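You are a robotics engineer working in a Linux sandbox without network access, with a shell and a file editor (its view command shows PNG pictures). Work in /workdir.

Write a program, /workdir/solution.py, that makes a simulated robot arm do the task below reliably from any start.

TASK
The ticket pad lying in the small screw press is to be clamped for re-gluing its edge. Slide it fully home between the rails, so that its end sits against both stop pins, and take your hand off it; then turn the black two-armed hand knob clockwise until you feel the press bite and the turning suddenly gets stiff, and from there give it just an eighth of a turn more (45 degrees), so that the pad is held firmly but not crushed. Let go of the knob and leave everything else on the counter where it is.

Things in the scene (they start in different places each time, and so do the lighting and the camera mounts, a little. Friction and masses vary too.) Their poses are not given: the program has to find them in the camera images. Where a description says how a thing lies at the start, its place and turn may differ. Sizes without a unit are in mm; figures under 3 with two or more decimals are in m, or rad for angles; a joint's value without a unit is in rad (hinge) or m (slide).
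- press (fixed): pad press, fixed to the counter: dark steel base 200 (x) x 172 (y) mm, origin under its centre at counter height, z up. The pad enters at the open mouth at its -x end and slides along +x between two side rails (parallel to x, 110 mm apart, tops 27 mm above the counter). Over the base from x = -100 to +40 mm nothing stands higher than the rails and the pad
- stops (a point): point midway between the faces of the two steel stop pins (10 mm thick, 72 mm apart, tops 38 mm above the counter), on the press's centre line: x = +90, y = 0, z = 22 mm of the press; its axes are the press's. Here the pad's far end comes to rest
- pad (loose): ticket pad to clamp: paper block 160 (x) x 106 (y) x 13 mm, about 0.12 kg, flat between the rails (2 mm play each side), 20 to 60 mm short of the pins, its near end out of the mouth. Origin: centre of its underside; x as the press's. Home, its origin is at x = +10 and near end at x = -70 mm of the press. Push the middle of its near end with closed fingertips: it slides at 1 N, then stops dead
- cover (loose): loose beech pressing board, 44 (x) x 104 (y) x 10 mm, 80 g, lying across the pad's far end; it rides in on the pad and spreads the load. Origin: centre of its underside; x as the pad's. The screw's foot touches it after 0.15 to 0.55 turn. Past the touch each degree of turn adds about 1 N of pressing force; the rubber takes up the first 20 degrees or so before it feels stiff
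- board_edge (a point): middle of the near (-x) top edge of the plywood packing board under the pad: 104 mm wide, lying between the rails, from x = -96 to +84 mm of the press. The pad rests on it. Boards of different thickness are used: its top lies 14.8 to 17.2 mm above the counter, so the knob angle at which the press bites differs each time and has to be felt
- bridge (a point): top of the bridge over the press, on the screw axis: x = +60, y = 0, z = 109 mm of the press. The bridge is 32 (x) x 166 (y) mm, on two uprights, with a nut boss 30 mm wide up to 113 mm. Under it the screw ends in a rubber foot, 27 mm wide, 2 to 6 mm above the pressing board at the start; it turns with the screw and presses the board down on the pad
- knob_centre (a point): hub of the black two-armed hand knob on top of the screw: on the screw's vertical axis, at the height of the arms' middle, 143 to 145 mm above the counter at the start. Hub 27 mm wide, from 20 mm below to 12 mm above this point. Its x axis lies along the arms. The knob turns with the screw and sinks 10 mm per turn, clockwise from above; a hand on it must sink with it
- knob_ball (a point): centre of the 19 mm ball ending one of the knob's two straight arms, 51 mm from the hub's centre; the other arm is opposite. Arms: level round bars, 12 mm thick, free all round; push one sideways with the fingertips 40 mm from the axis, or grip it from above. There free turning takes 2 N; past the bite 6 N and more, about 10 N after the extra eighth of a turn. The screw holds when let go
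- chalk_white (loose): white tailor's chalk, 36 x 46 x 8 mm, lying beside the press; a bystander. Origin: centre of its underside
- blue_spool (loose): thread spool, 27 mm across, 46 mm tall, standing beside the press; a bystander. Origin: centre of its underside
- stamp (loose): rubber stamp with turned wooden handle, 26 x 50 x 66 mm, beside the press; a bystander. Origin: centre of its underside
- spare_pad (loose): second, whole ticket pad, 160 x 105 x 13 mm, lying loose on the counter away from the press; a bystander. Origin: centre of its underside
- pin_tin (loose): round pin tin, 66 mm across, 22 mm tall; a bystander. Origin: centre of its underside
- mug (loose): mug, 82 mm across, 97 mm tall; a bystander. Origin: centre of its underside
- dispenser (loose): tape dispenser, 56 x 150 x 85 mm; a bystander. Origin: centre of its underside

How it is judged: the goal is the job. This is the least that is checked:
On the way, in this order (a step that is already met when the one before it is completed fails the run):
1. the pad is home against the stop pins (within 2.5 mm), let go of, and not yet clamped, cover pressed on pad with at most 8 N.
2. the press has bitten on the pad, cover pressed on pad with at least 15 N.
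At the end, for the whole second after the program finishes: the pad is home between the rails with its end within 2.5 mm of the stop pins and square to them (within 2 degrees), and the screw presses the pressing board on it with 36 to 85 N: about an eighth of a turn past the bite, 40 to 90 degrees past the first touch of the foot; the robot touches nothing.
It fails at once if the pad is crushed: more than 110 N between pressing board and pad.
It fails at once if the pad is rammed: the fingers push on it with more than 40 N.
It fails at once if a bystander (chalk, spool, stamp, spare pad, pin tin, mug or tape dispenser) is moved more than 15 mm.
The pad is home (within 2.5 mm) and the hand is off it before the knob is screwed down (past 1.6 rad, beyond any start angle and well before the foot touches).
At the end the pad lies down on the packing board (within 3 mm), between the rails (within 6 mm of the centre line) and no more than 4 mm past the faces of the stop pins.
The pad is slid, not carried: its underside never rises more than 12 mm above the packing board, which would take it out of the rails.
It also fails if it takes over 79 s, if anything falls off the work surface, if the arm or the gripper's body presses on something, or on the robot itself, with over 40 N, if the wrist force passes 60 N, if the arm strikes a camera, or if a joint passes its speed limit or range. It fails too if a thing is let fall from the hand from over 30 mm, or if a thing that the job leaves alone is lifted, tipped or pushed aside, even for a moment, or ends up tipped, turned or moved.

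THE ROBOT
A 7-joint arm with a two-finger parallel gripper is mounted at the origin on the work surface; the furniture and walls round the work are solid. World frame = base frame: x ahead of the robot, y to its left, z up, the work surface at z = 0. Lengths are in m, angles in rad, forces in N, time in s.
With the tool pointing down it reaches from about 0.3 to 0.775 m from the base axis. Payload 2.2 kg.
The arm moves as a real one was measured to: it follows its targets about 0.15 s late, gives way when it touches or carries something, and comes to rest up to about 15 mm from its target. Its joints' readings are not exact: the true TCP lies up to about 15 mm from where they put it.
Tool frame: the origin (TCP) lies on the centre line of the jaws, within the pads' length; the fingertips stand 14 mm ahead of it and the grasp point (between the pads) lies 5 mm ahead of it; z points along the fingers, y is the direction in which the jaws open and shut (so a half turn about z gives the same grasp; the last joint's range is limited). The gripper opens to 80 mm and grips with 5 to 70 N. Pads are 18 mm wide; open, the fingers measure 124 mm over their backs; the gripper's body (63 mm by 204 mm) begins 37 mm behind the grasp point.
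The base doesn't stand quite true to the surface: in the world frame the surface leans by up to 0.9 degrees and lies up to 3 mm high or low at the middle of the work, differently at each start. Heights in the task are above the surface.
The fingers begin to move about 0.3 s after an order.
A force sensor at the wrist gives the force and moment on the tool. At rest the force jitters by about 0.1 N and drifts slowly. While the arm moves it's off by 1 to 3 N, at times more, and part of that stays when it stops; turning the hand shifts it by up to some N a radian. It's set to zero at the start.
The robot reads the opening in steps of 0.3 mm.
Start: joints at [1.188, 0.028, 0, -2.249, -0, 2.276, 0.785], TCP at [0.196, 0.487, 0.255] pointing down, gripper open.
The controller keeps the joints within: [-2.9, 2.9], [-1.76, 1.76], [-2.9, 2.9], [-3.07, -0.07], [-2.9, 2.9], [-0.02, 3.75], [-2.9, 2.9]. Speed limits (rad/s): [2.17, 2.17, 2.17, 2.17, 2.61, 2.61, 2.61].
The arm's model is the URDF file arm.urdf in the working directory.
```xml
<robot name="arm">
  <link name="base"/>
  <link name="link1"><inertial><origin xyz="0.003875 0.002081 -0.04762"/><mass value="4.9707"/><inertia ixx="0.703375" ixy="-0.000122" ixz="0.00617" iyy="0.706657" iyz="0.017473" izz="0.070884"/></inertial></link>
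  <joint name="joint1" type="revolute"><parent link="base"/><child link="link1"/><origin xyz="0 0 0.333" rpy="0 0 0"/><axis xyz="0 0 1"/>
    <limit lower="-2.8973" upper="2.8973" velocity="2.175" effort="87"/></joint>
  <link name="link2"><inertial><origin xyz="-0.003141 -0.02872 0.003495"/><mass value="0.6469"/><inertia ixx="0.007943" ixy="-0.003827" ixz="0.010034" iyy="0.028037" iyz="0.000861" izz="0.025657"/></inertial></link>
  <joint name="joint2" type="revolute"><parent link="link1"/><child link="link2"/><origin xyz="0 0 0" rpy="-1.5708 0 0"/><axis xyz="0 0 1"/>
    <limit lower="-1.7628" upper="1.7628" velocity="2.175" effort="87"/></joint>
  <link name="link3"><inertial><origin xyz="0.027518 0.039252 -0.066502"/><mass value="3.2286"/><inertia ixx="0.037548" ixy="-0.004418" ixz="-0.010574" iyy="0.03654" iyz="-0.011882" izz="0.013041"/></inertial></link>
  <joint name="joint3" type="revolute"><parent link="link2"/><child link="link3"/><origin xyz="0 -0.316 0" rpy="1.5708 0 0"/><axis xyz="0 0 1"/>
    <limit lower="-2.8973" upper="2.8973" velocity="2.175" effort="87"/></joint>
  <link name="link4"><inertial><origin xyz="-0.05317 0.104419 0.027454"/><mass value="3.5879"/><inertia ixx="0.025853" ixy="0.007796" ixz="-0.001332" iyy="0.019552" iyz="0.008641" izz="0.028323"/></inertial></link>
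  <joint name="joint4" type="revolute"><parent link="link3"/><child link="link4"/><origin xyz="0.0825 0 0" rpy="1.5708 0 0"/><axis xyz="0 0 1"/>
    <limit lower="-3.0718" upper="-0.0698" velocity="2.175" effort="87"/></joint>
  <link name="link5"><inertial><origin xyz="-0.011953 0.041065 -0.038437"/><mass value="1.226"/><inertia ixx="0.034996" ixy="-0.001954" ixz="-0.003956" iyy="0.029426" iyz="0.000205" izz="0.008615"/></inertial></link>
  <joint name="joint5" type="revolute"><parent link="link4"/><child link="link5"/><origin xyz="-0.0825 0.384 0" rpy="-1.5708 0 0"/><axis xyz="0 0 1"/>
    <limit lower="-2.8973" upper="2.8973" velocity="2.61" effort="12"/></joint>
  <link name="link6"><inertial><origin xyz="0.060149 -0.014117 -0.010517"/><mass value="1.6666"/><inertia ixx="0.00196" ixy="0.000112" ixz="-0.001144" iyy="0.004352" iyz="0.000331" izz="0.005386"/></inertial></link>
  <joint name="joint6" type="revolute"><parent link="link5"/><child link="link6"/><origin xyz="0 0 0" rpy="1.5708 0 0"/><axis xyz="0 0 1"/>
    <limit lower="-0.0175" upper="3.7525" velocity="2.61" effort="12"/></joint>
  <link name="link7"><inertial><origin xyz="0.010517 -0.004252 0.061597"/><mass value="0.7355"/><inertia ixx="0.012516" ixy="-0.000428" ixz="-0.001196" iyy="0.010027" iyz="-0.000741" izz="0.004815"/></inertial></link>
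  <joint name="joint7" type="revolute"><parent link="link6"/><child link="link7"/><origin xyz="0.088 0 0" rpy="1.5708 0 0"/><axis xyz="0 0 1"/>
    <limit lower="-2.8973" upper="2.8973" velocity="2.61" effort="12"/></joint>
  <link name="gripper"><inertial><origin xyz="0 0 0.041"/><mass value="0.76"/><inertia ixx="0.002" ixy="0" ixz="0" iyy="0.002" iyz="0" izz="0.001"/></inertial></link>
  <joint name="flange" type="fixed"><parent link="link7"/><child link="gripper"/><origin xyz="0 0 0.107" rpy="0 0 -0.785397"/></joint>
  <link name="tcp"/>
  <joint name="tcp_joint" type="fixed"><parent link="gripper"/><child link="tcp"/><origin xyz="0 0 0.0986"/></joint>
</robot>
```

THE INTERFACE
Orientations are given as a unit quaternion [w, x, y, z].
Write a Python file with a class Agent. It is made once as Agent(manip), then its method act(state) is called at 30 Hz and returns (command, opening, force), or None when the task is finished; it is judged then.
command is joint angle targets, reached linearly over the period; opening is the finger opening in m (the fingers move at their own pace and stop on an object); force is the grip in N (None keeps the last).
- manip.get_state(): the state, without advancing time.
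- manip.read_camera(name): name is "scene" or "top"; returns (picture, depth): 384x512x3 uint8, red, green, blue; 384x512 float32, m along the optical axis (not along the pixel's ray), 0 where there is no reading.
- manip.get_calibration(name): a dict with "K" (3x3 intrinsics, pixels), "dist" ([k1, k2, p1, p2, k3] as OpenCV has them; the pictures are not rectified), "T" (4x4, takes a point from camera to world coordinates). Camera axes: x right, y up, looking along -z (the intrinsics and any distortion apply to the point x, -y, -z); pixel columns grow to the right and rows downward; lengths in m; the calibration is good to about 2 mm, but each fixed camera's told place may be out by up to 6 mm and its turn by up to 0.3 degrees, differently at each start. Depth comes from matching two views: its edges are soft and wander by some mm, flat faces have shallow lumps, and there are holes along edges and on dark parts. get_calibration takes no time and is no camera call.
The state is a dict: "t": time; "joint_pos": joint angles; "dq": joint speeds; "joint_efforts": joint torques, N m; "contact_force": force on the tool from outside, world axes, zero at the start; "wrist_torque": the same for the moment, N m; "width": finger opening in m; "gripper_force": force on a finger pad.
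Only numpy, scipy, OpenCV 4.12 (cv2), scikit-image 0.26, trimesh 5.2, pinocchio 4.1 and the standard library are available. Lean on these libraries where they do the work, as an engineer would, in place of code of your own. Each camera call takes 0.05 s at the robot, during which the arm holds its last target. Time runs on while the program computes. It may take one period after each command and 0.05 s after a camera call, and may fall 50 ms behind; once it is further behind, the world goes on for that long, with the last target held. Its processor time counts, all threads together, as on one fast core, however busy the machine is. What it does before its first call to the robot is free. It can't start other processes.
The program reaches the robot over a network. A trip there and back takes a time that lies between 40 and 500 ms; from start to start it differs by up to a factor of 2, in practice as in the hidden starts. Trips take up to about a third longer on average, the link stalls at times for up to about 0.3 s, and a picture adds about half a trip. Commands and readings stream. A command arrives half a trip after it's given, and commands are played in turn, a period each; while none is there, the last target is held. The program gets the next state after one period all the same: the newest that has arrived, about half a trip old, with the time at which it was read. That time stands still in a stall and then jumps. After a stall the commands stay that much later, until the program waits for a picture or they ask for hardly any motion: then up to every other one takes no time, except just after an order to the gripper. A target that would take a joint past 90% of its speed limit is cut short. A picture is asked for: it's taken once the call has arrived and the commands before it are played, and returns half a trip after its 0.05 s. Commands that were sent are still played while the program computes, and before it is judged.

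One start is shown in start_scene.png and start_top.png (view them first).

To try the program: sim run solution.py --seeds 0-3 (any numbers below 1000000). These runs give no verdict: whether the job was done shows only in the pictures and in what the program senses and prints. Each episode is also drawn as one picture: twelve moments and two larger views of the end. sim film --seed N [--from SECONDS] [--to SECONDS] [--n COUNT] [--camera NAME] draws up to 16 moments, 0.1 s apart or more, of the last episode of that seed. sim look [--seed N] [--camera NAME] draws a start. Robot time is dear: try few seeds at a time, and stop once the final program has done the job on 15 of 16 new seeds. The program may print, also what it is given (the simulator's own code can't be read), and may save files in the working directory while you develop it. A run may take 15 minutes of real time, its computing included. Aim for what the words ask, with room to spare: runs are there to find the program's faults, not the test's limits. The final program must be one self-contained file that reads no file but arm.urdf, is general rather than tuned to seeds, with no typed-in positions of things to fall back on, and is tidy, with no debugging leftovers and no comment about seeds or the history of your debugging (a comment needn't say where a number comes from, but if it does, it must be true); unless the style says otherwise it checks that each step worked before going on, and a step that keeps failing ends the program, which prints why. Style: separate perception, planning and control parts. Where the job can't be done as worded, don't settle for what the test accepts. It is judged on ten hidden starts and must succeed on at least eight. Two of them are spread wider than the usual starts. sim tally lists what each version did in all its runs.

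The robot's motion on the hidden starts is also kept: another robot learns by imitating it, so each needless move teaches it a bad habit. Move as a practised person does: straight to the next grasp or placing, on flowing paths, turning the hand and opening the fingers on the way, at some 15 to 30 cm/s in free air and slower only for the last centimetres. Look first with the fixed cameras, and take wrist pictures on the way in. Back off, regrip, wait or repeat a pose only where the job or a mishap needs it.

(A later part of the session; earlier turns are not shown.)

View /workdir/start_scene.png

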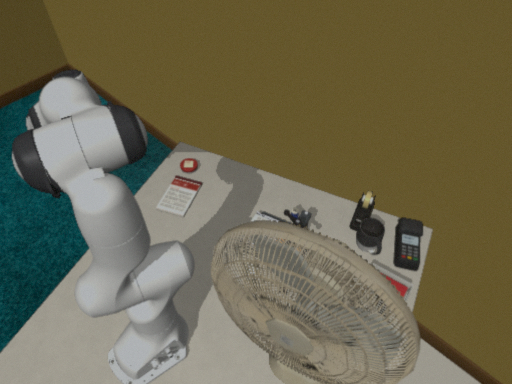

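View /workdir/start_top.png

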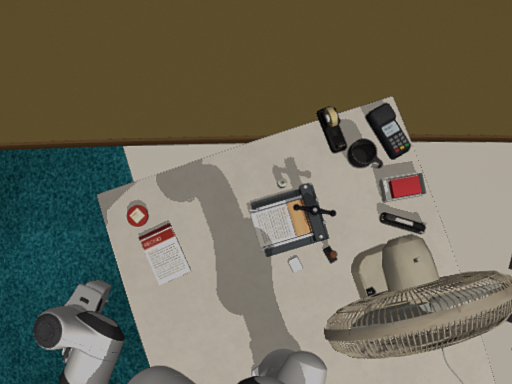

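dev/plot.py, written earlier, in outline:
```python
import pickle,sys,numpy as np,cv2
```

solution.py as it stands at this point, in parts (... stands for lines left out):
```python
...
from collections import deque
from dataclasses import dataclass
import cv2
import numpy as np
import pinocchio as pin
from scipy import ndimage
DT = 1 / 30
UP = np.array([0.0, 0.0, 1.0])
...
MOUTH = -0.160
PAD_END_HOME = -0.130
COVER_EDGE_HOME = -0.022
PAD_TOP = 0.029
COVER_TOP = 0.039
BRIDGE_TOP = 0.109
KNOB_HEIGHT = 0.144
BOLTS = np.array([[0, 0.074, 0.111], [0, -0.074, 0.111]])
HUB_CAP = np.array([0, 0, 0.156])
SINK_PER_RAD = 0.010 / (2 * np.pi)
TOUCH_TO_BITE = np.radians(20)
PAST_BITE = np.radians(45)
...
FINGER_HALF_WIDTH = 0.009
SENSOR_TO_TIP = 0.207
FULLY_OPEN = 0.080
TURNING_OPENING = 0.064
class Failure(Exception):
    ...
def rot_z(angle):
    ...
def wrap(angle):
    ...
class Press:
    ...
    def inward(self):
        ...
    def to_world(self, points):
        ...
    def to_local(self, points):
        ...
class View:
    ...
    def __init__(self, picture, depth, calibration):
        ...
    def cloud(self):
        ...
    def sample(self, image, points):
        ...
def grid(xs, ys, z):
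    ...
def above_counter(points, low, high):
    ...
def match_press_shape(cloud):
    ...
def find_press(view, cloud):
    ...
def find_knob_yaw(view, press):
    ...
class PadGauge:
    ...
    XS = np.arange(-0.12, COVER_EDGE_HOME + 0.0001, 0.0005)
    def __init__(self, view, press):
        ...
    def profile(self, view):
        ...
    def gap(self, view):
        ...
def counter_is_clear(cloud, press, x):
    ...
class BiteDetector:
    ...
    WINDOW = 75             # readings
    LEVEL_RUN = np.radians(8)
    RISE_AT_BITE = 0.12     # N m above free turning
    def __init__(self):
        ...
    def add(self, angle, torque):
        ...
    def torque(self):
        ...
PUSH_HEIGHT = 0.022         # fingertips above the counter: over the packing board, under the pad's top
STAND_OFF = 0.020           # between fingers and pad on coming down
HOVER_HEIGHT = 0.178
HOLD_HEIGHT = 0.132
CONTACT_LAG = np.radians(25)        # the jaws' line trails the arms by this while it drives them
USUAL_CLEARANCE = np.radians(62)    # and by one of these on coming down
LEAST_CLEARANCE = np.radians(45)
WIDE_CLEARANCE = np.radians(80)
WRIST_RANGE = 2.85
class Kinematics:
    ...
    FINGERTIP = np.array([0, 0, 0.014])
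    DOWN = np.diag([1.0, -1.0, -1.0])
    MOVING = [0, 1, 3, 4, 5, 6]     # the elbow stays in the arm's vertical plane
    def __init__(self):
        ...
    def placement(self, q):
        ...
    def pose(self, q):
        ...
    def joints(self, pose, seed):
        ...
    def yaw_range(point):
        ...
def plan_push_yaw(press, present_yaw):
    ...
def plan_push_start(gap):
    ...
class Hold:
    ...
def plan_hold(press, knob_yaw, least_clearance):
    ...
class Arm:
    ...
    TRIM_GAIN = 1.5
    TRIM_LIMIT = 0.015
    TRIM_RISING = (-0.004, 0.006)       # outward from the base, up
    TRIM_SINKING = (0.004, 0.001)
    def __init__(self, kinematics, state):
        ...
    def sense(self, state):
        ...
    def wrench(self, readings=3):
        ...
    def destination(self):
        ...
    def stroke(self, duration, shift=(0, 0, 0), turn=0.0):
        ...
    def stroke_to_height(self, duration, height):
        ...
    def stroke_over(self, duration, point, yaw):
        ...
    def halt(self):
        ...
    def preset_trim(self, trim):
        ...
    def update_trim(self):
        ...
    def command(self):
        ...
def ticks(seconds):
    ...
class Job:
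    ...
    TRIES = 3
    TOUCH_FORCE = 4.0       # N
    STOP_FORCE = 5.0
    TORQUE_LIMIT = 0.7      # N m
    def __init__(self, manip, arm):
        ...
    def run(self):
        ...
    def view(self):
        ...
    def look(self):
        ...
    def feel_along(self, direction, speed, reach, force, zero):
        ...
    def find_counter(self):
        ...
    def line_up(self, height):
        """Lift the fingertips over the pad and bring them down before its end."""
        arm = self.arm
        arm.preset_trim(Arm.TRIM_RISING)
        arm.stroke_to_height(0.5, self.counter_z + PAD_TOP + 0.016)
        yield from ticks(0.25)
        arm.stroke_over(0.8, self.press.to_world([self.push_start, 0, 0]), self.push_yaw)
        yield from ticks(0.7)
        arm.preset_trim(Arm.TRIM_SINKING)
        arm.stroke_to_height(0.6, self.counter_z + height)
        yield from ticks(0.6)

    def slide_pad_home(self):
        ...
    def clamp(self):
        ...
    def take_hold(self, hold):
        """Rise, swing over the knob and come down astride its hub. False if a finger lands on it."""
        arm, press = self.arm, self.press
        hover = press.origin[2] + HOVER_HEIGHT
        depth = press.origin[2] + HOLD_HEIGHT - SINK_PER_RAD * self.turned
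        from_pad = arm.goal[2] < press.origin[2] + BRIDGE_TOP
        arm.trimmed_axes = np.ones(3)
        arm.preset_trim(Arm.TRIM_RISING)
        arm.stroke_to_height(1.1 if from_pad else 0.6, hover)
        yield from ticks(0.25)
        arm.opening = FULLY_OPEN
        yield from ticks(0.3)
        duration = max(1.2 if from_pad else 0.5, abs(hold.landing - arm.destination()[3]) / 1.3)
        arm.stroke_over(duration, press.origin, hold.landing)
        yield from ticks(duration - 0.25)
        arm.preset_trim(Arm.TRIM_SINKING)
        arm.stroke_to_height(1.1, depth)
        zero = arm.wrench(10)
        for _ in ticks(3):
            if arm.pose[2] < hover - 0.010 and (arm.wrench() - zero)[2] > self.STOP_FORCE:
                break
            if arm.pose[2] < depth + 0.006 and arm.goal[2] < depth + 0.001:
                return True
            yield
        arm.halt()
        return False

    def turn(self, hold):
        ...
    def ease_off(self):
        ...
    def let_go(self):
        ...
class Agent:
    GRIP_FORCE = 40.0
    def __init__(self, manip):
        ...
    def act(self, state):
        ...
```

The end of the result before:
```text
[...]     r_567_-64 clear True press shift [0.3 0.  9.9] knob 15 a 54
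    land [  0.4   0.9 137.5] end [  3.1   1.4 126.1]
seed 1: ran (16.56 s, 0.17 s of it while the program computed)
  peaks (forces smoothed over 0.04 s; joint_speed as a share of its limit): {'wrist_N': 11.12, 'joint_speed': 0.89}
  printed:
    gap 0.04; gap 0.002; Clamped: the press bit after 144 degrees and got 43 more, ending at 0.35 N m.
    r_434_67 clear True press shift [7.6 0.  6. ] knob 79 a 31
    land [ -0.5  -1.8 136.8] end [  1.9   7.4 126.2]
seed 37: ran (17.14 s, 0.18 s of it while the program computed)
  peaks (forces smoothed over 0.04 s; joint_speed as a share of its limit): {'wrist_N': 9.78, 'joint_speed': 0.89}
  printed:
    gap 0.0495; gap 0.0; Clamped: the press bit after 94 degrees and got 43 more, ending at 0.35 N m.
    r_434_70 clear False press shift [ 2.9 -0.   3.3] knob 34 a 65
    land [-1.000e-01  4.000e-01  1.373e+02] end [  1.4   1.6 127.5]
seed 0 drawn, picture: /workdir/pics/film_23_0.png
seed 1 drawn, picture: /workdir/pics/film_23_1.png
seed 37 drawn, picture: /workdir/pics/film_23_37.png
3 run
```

```bash
cd /workdir; cat > dev/v4.py <<'E'
import sys; sys.path.insert(0,'dev'); sys.path.insert(0,'.')
from plot import *
from solution import Press
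cols=[]
for f in sys.argv[1:]:
    d=pickle.load(open(f'data/{f}.pkl','rb')); L=d['log']; A=lambda k:np.array([l[k] for l in L]); tg=A('tag'); t=np.arange(len(L))/30
    p=Press(*d['p']); P=p.to_local(A('pose')[:,:3])*1e3; C=p.to_local(A('cmd')[:,:3])*1e3
    W=1900//len(sys.argv[1:]); pn=lambda *a,**k:panel(*a,W=W,H=190,**k); m=tg=='turn'
    v=np.r_[0,np.linalg.norm(np.diff(P,axis=0),axis=1)*30]
    cols.append(np.vstack([pn(t,A('contact_force').T,'F '+f,tg),pn(t,A('wrist_torque').T,'T',tg),pn(np.degrees(A('turned')[m]),A('wrist_torque')[m,2],'Tz vs turned, bite %.0f'%np.degrees(d['bite'] or 0),['%d'%(x//30*30) for x in np.degrees(A('turned')[m])]),pn(t,np.clip([P[:,2],C[:,2]],-5,50),'z',tg),pn(t,np.clip(np.r_[P[:,:2].T,C[:,:2].T],-20,20),'xy',tg),pn(t,[np.clip(v,0,400),A('width')*1e3,np.abs(A('dq')[:,6])*100],'speed,width,dq7',tg),pn(np.clip(P[:,0],-300,50),np.clip(P[:,2],-5,220),'xz')]))
cv2.imwrite('m.png',np.hstack(cols))
E
python dev/v4.py r_567_-64 r_434_67 r_434_70
```

View /workdir/m.png

View /workdir/pics/film_23_37.png

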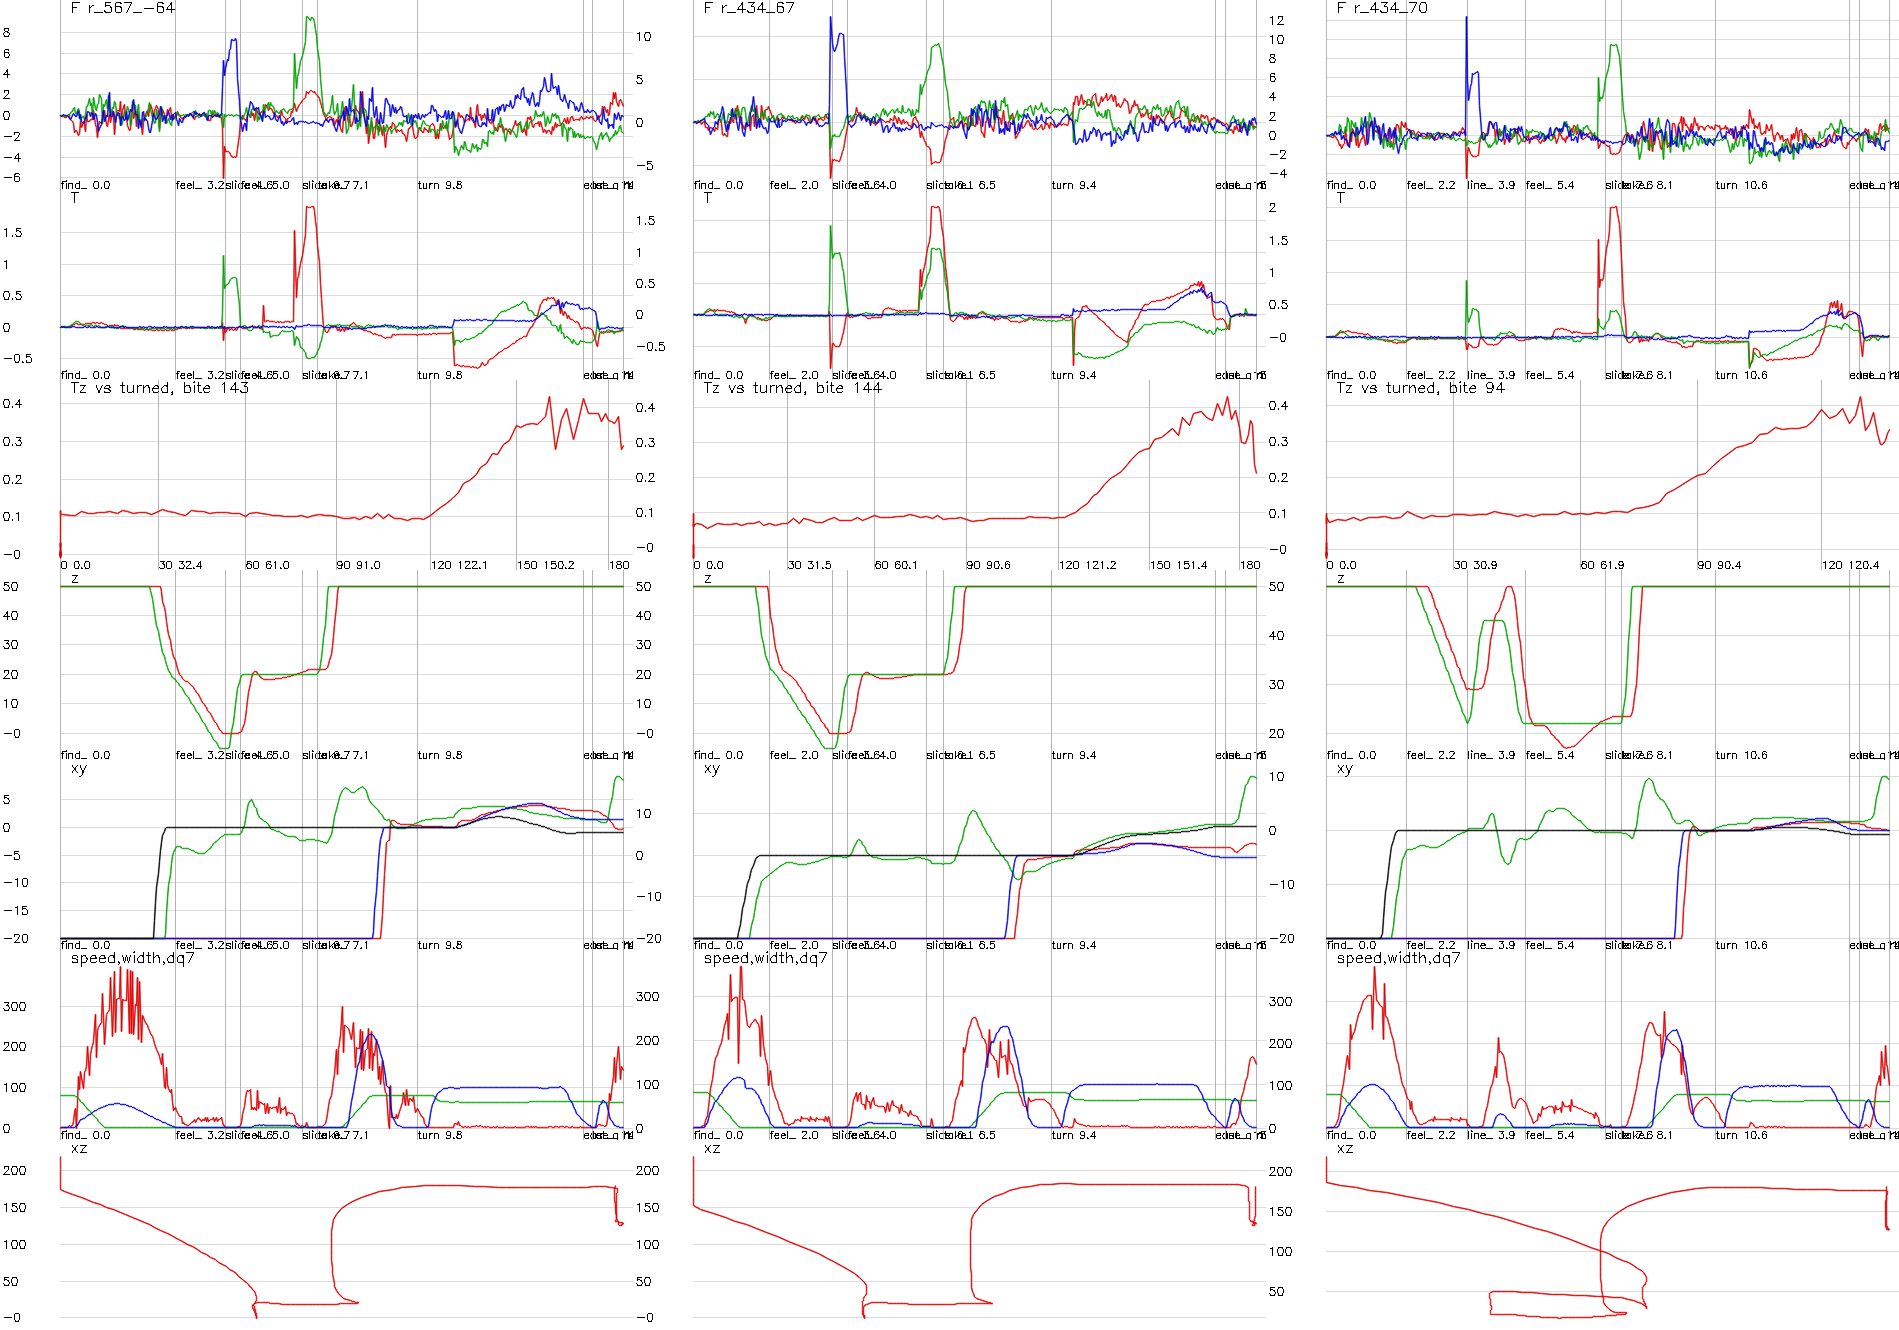

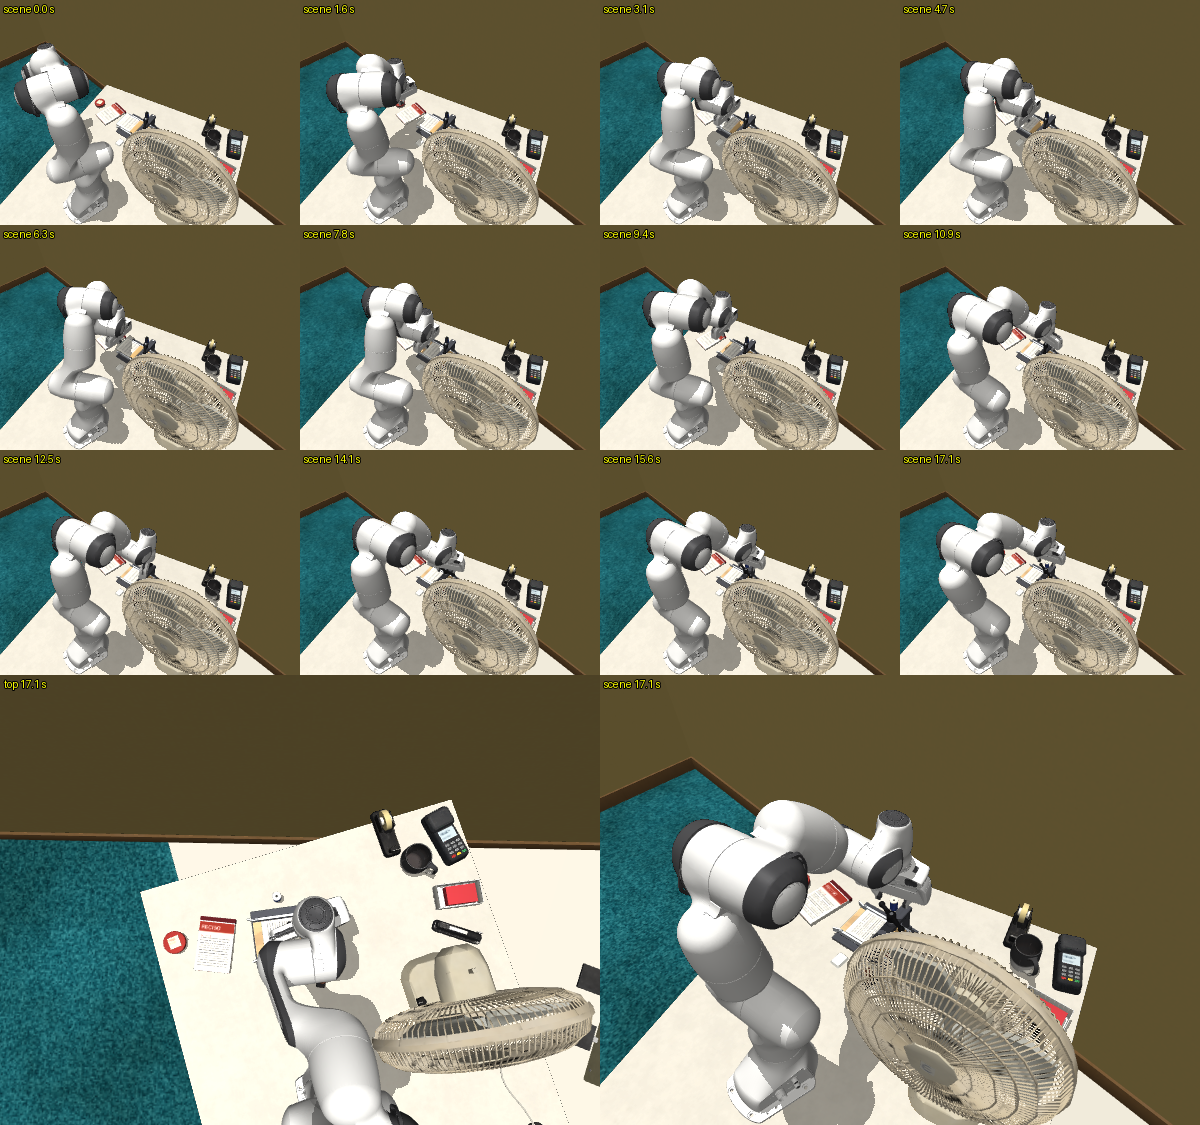

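```bash
cd /workdir; python - <<'E'
s=open('solution.py').read()
s=s.replace("""        arm.stroke_to_height(0.6, self.counter_z + height)
        yield from ticks(0.6)
""","""        arm.stroke_to_height(0.6, self.counter_z + height)
        yield from ticks(0.6)
        arm.preset_trim(Arm.TRIM_RISING)    # the hand sags as much in a level push as in rising
""")
s=s.replace("[3]) / 1.3)","[3]) / 1.15)")
open('solution.py','w').write(s)
E
cat > dev/aftertail.py <<'E'

_run = Job.run
def _r(self):
    yield from _run(self)
    a = self.arm; p0 = Agent.P0[0]
    a.stroke_to_height(.6, .3); a.stroke_over(1.6, [.3, .35, 0], a.goal[3] + .5)
    yield from ticks(2.0)
    v = self.view(); k = find_knob_yaw(v, p0)
    xs = np.arange(-.15, -.11, .0005)
    pr = v.sample(v.warmth, p0.to_world(grid(xs, np.linspace(-.04, .04, 31), .023))).mean(1)
    print('AFTER knob seen-believed turn', round(np.degrees(wrap(2 * (self.knob_yaw - k - self.turned)) / 2), 1), 'pad end', round(xs[np.gradient(ndimage.gaussian_filter1d(pr, 2)).argmin()] * 1e3, 1), 'gap', self.gauge.gap(v))
Job.run = _r
Agent.P0 = []
_look = Job.look
def _l(self):
    _look(self); Agent.P0.append(self.press)
Job.look = _l
E
cat solution.py dev/logtail.py dev/aftertail.py > dev/after.py; sim run dev/after.py --seeds 35,20,22,8,4,37
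```

```text
seed 35: ran (26.16 s, 0.17 s of it while the program computed)
  peaks (forces smoothed over 0.04 s; joint_speed as a share of its limit): {'wrist_N': 13.26, 'joint_speed': 0.69}
  printed:
    gap 0.023; gap 0.0; Clamped: the press bit after 174 degrees and got 43 more, ending at 0.38 N m.
    gap 0.0; AFTER knob seen-believed turn 4.3 pad end -132.5 gap 0.0
    r_454_-17 clear True press shift [2.  0.  5.8] knob 77 a 32
    land [  0.9  -1.3 137.8] end [  1.8   8.3 124.8]
seed 20: ran (18.99 s, 0.15 s of it while the program computed)
  peaks (forces smoothed over 0.04 s; joint_speed as a share of its limit): {'wrist_N': 13.35, 'joint_speed': 0.8}
  printed:
    gap 0.033; gap 0.0015; Clamped: the press bit after 152 degrees and got 43 more, ending at 0.34 N m.
    gap 0.0025; AFTER knob seen-believed turn -0.4 pad end -132.5 gap 0.002499999999999912
    r_528_-5 clear True press shift [-5.1  0.   6. ] knob 25 a 67
    land [  0.3   0.3 136.7] end [ -0.6  13.  124.7]
seed 22: ran (19.71 s, 0.17 s of it while the program computed)
  peaks (forces smoothed over 0.04 s; joint_speed as a share of its limit): {'wrist_N': 14.57, 'joint_speed': 0.8}
  printed:
    gap 0.0545; gap 0.0; Clamped: the press bit after 108 degrees and got 43 more, ending at 0.28 N m.
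    gap 0.0; AFTER knob seen-believed turn 3.3 pad end -130.0 gap 0.0
    r_564_3 clear True press shift [ 1.5 -0.   4. ] knob 33 a 64
    land [ 1.000e-01 -3.100e+00  1.378e+02] end [ -3.7   9.9 127. ]
seed 8: ran (20.89 s, 0.17 s of it while the program computed)
  peaks (forces smoothed over 0.04 s; joint_speed as a share of its limit): {'wrist_N': 15.2, 'joint_speed': 0.78}
  printed:
    gap 0.056; gap 0.0015; Clamped: the press bit after 156 degrees and got 43 more, ending at 0.31 N m.
    gap 0.002; AFTER knob seen-believed turn 5.0 pad end -131.0 gap 0.0019999999999999116
    r_478_-69 clear True press shift [ 0.7 -0.   4.7] knob 49 a 54
    land [ -0.6  -2.3 134.2] end [  0.7   9.1 125.2]
seed 4: ran (20.03 s, 0.17 s of it while the program computed)
  peaks (forces smoothed over 0.04 s; joint_speed as a share of its limit): {'wrist_N': 12.71, 'joint_speed': 0.77}
  printed:
    gap 0.023; gap 0.0; Clamped: the press bit after 127 degrees and got 43 more, ending at 0.30 N m.
    gap 0.0; AFTER knob seen-believed turn 1.4 pad end -129.0 gap 0.0
    r_551_-88 clear True press shift [1.9 0.  8.7] knob 32 a 40
    land [  0.3   0.8 137.6] end [ -6.5  17.  126.7]
seed 37: ran (19.31 s, 0.18 s of it while the program computed)
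  peaks (forces smoothed over 0.04 s; joint_speed as a share of its limit): {'wrist_N': 10.22, 'joint_speed': 0.82}
  printed:
    gap 0.0495; gap 0.0; Clamped: the press bit after 94 degrees and got 43 more, ending at 0.35 N m.
    gap 0.0; AFTER knob seen-believed turn 1.9 pad end -130.0 gap 0.0
    r_434_70 clear False press shift [ 2.5 -0.   3.3] knob 34 a 65
    land [-1.000e-01  4.000e-01  1.373e+02] end [  2.1   1.6 127.5]
seed 4 drawn, picture: /workdir/pics/film_29_4.png
seed 8 drawn, picture: /workdir/pics/film_29_8.png
seed 20 drawn, picture: /workdir/pics/film_29_20.png
seed 22 drawn, picture: /workdir/pics/film_29_22.png
seed 35 drawn, picture: /workdir/pics/film_29_35.png
seed 37 drawn, picture: /workdir/pics/film_29_37.png
6 run
```

```bash
cd /workdir; python dev/v4.py r_551_-88 r_454_-17 r_528_-5; cat > dev/v5.py <<'E'
import sys; sys.path.insert(0,'.')
from solution import *
import pickle,glob
out=[]
for f in sorted(glob.glob('data/r_*.pkl'))[:12]:
    d=pickle.load(open(f,'rb')); p=Press(*d['p0']); v=View(*d['pics'][1]); g=PadGauge(View(*d['pics'][0]),p)
    G=grid(np.arange(-.3,.08,.0008),np.arange(.15,-.15,-.0008),.039).transpose(1,0,2)
    im=np.stack([v.sample(d['pics'][1][0][...,c].astype(float),p.to_world(G)) for c in (2,1,0)],-1).astype(np.uint8).copy()
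    u=int((.3-.022)/.0008); cv2.line(im,(u,100),(u,130),(0,255,0)); out.append(im)
    print(f,round(g.threshold,2),g.profile(v)[::-6][:14].round(2))
out+=[out[0]*0]*4
cv2.imwrite('m2.png',np.vstack([np.hstack(out[i:i+4]) for i in range(0,len(out)-4,4)]))
E
python dev/v5.py
```

View /workdir/m.png

View /workdir/m2.png

```text
data/r_434_67.pkl 0.21 [0.29 0.17 0.09 0.08 0.08 0.08 0.08 0.07 0.08 0.08 0.08 0.08 0.08 0.08]
data/r_434_70.pkl 0.23 [0.17 0.05 0.02 0.02 0.02 0.02 0.03 0.02 0.03 0.04 0.04 0.04 0.04 0.04]
data/r_454_-17.pkl 0.14 [-0.   -0.01  0.    0.01  0.04  0.05  0.05  0.05  0.05  0.05  0.05  0.05
  0.05  0.05]
data/r_478_-69.pkl 0.23 [0.32 0.16 0.02 0.02 0.04 0.02 0.02 0.02 0.   0.03 0.02 0.01 0.02 0.02]
data/r_528_-5.pkl 0.17 [0.26 0.12 0.05 0.04 0.04 0.04 0.04 0.04 0.05 0.04 0.04 0.04 0.04 0.04]
data/r_551_-88.pkl 0.13 [ 0.04 -0.01 -0.    0.01  0.    0.    0.01  0.    0.01  0.01  0.    0.
  0.    0.  ]
data/r_564_3.pkl 0.2 [0.08 0.01 0.01 0.04 0.04 0.03 0.04 0.02 0.03 0.05 0.06 0.06 0.06 0.06]
data/r_567_-64.pkl 0.17 [0.06 0.05 0.05 0.05 0.04 0.04 0.04 0.04 0.04 0.04 0.04 0.04 0.03 0.02]
```

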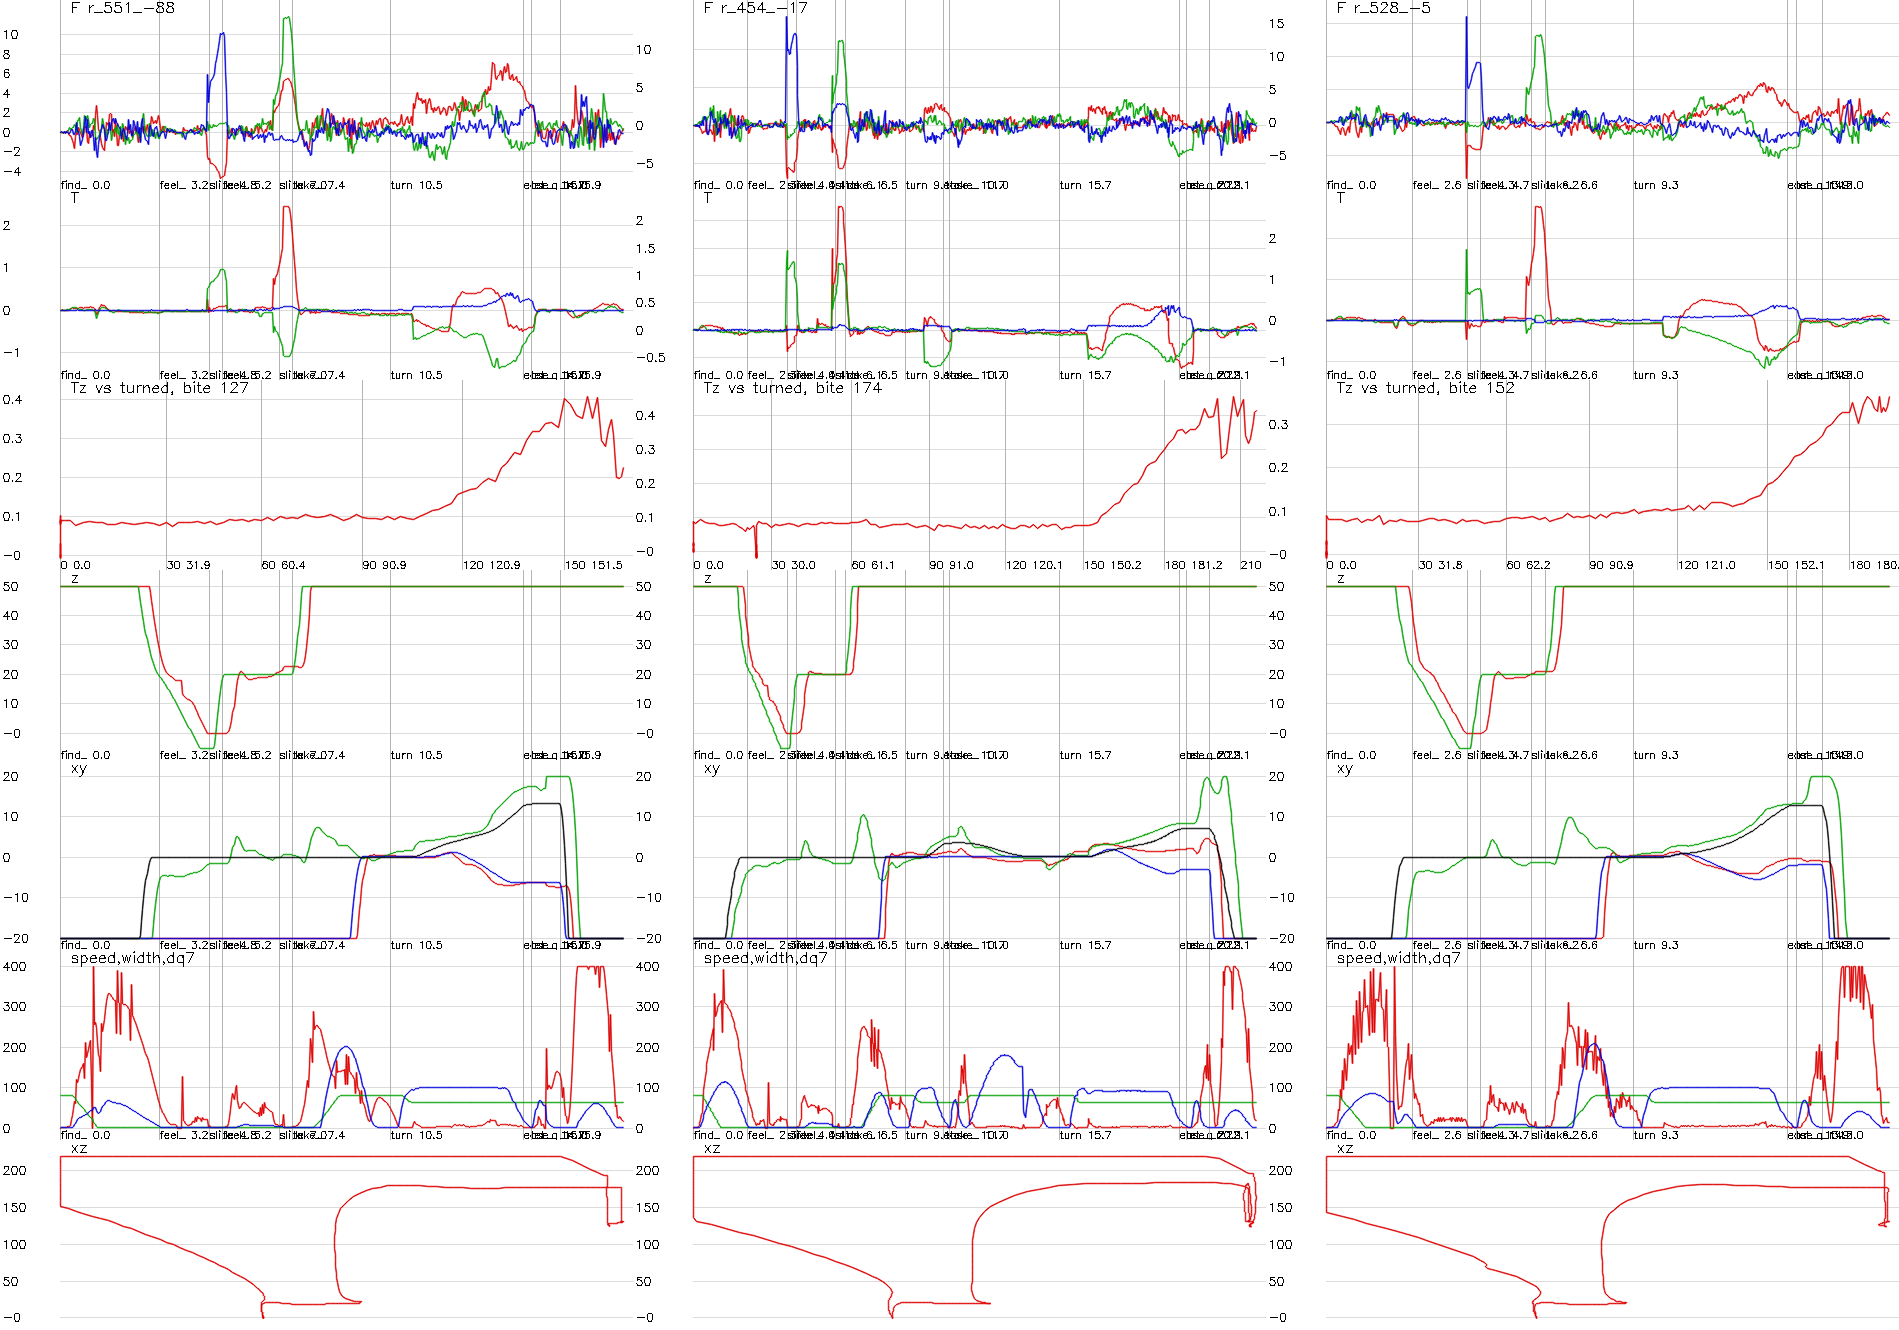

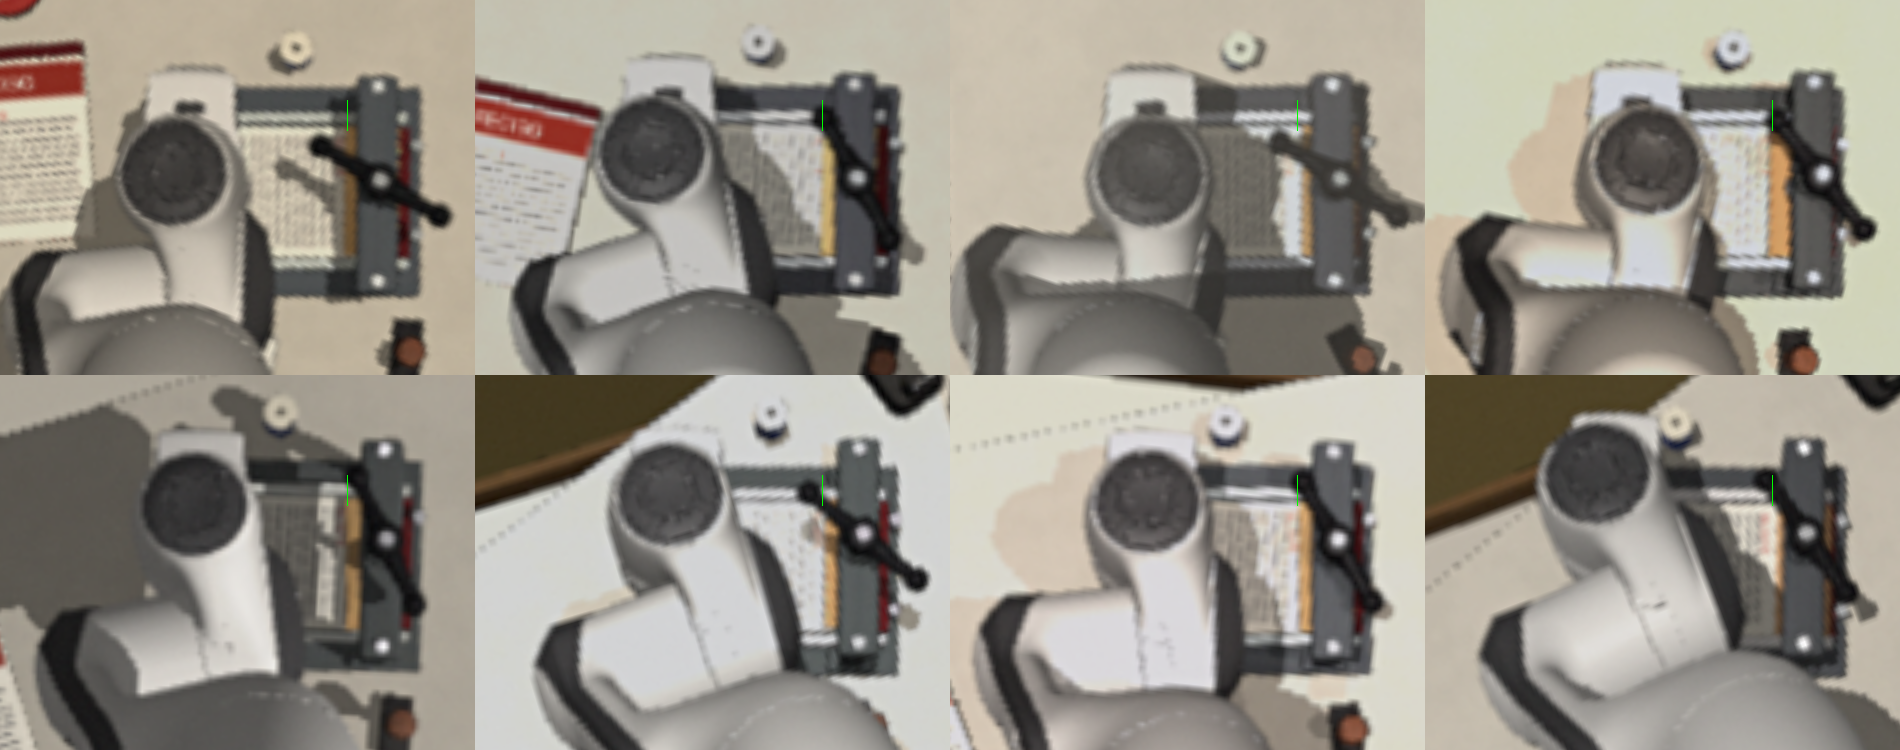

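```bash
cd /workdir; cat > dev/v6.py <<'E'
import sys; sys.path.insert(0,'.')
from solution import *
import pickle,glob
K=Kinematics(); R=[]
for f in sorted(glob.glob('data/r_*.pkl')):
    d=pickle.load(open(f,'rb')); p=Press(*d['p0']); v=View(*d['pics'][1]); L=d['log']
    i=max(k for k,l in enumerate(L) if l['tag']=='feel_')+5
    M=K.placement(L[i]['joint_pos']).copy(); tip=M.translation; ax=-M.rotation[:,2]
    c=v.cloud(); top=tip+ax*.4; m=(np.linalg.norm(c[:,:2]-top[:2],axis=1)<.02)&(c[:,2]>.3)
    hz=np.median(c[m,2])-tip[2]
    cen=tip+ax*.395
    a=np.linspace(0,2*np.pi,36,endpoint=False); ring=np.c_[np.cos(a),np.sin(a),0*a]
    S=grid(np.arange(-.03,.0301,.001),np.arange(-.03,.0301,.001),0).reshape(-1,1,3); lg=np.log(v.grey+5)
    best=max((sc.max(),r,sc.argmax()) for r in (.029,.030,.031,.032,.033) for sc in [(v.sample(lg,cen+S+ring*(r+.002))-v.sample(lg,cen+S+ring*(r-.002))).mean(1)])
    off=-S[best[2],0]@rot_z(p.yaw)
    T=[l for l in L if l['tag']=='turn']; e=p.to_local(T[-1]['pose'][:3]); sh=p.to_local(d['p'][0])
    print(f,round(hz,3),np.round(best[:2],3),'cap',(off[:2]*1e3).round(1),'felt end',(e[:2]*1e3).round(1),'stop',(sh*1e3).round(1)[[0,2]])
    R.append([off[1],e[1]])
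R=np.array(R)*1e3; print('raw',R[:,1].mean(),R[:,1].std(),'resid',np.diff(R).mean(),np.diff(R).std())
E
python dev/v6.py
```

```text
data/r_434_67.pkl 0.291 [0.736 0.03 ] cap [-2.   9.2] felt end [9.5 7.4] stop [7.6 6. ]
data/r_434_70.pkl 0.294 [0.709 0.03 ] cap [-8.   7.3] felt end [4.6 1.6] stop [2.5 3.3]
data/r_454_-17.pkl 0.299 [0.467 0.03 ] cap [0.1 9.5] felt end [3.8 8.3] stop [2.  5.8]
data/r_478_-69.pkl 0.298 [0.679 0.03 ] cap [ 4.8 12.2] felt end [1.4 9.1] stop [0.7 4.7]
data/r_528_-5.pkl 0.299 [0.833 0.03 ] cap [-6.3 22.2] felt end [-5.7 13. ] stop [-5.1  6. ]
data/r_551_-88.pkl 0.282 [0.746 0.029] cap [-2.8 30.7] felt end [-4.6 17. ] stop [1.9 8.7]
data/r_564_3.pkl 0.288 [0.722 0.029] cap [-4.1 24.7] felt end [-2.2  9.9] stop [1.5 4. ]
data/r_567_-64.pkl 0.298 [0.702 0.029] cap [-7.5 25. ] felt end [3.4 1.4] stop [0.3 9.9]
raw 8.460550329040263 4.916103386458312 resid -9.13386412034801 7.282488281008714
```

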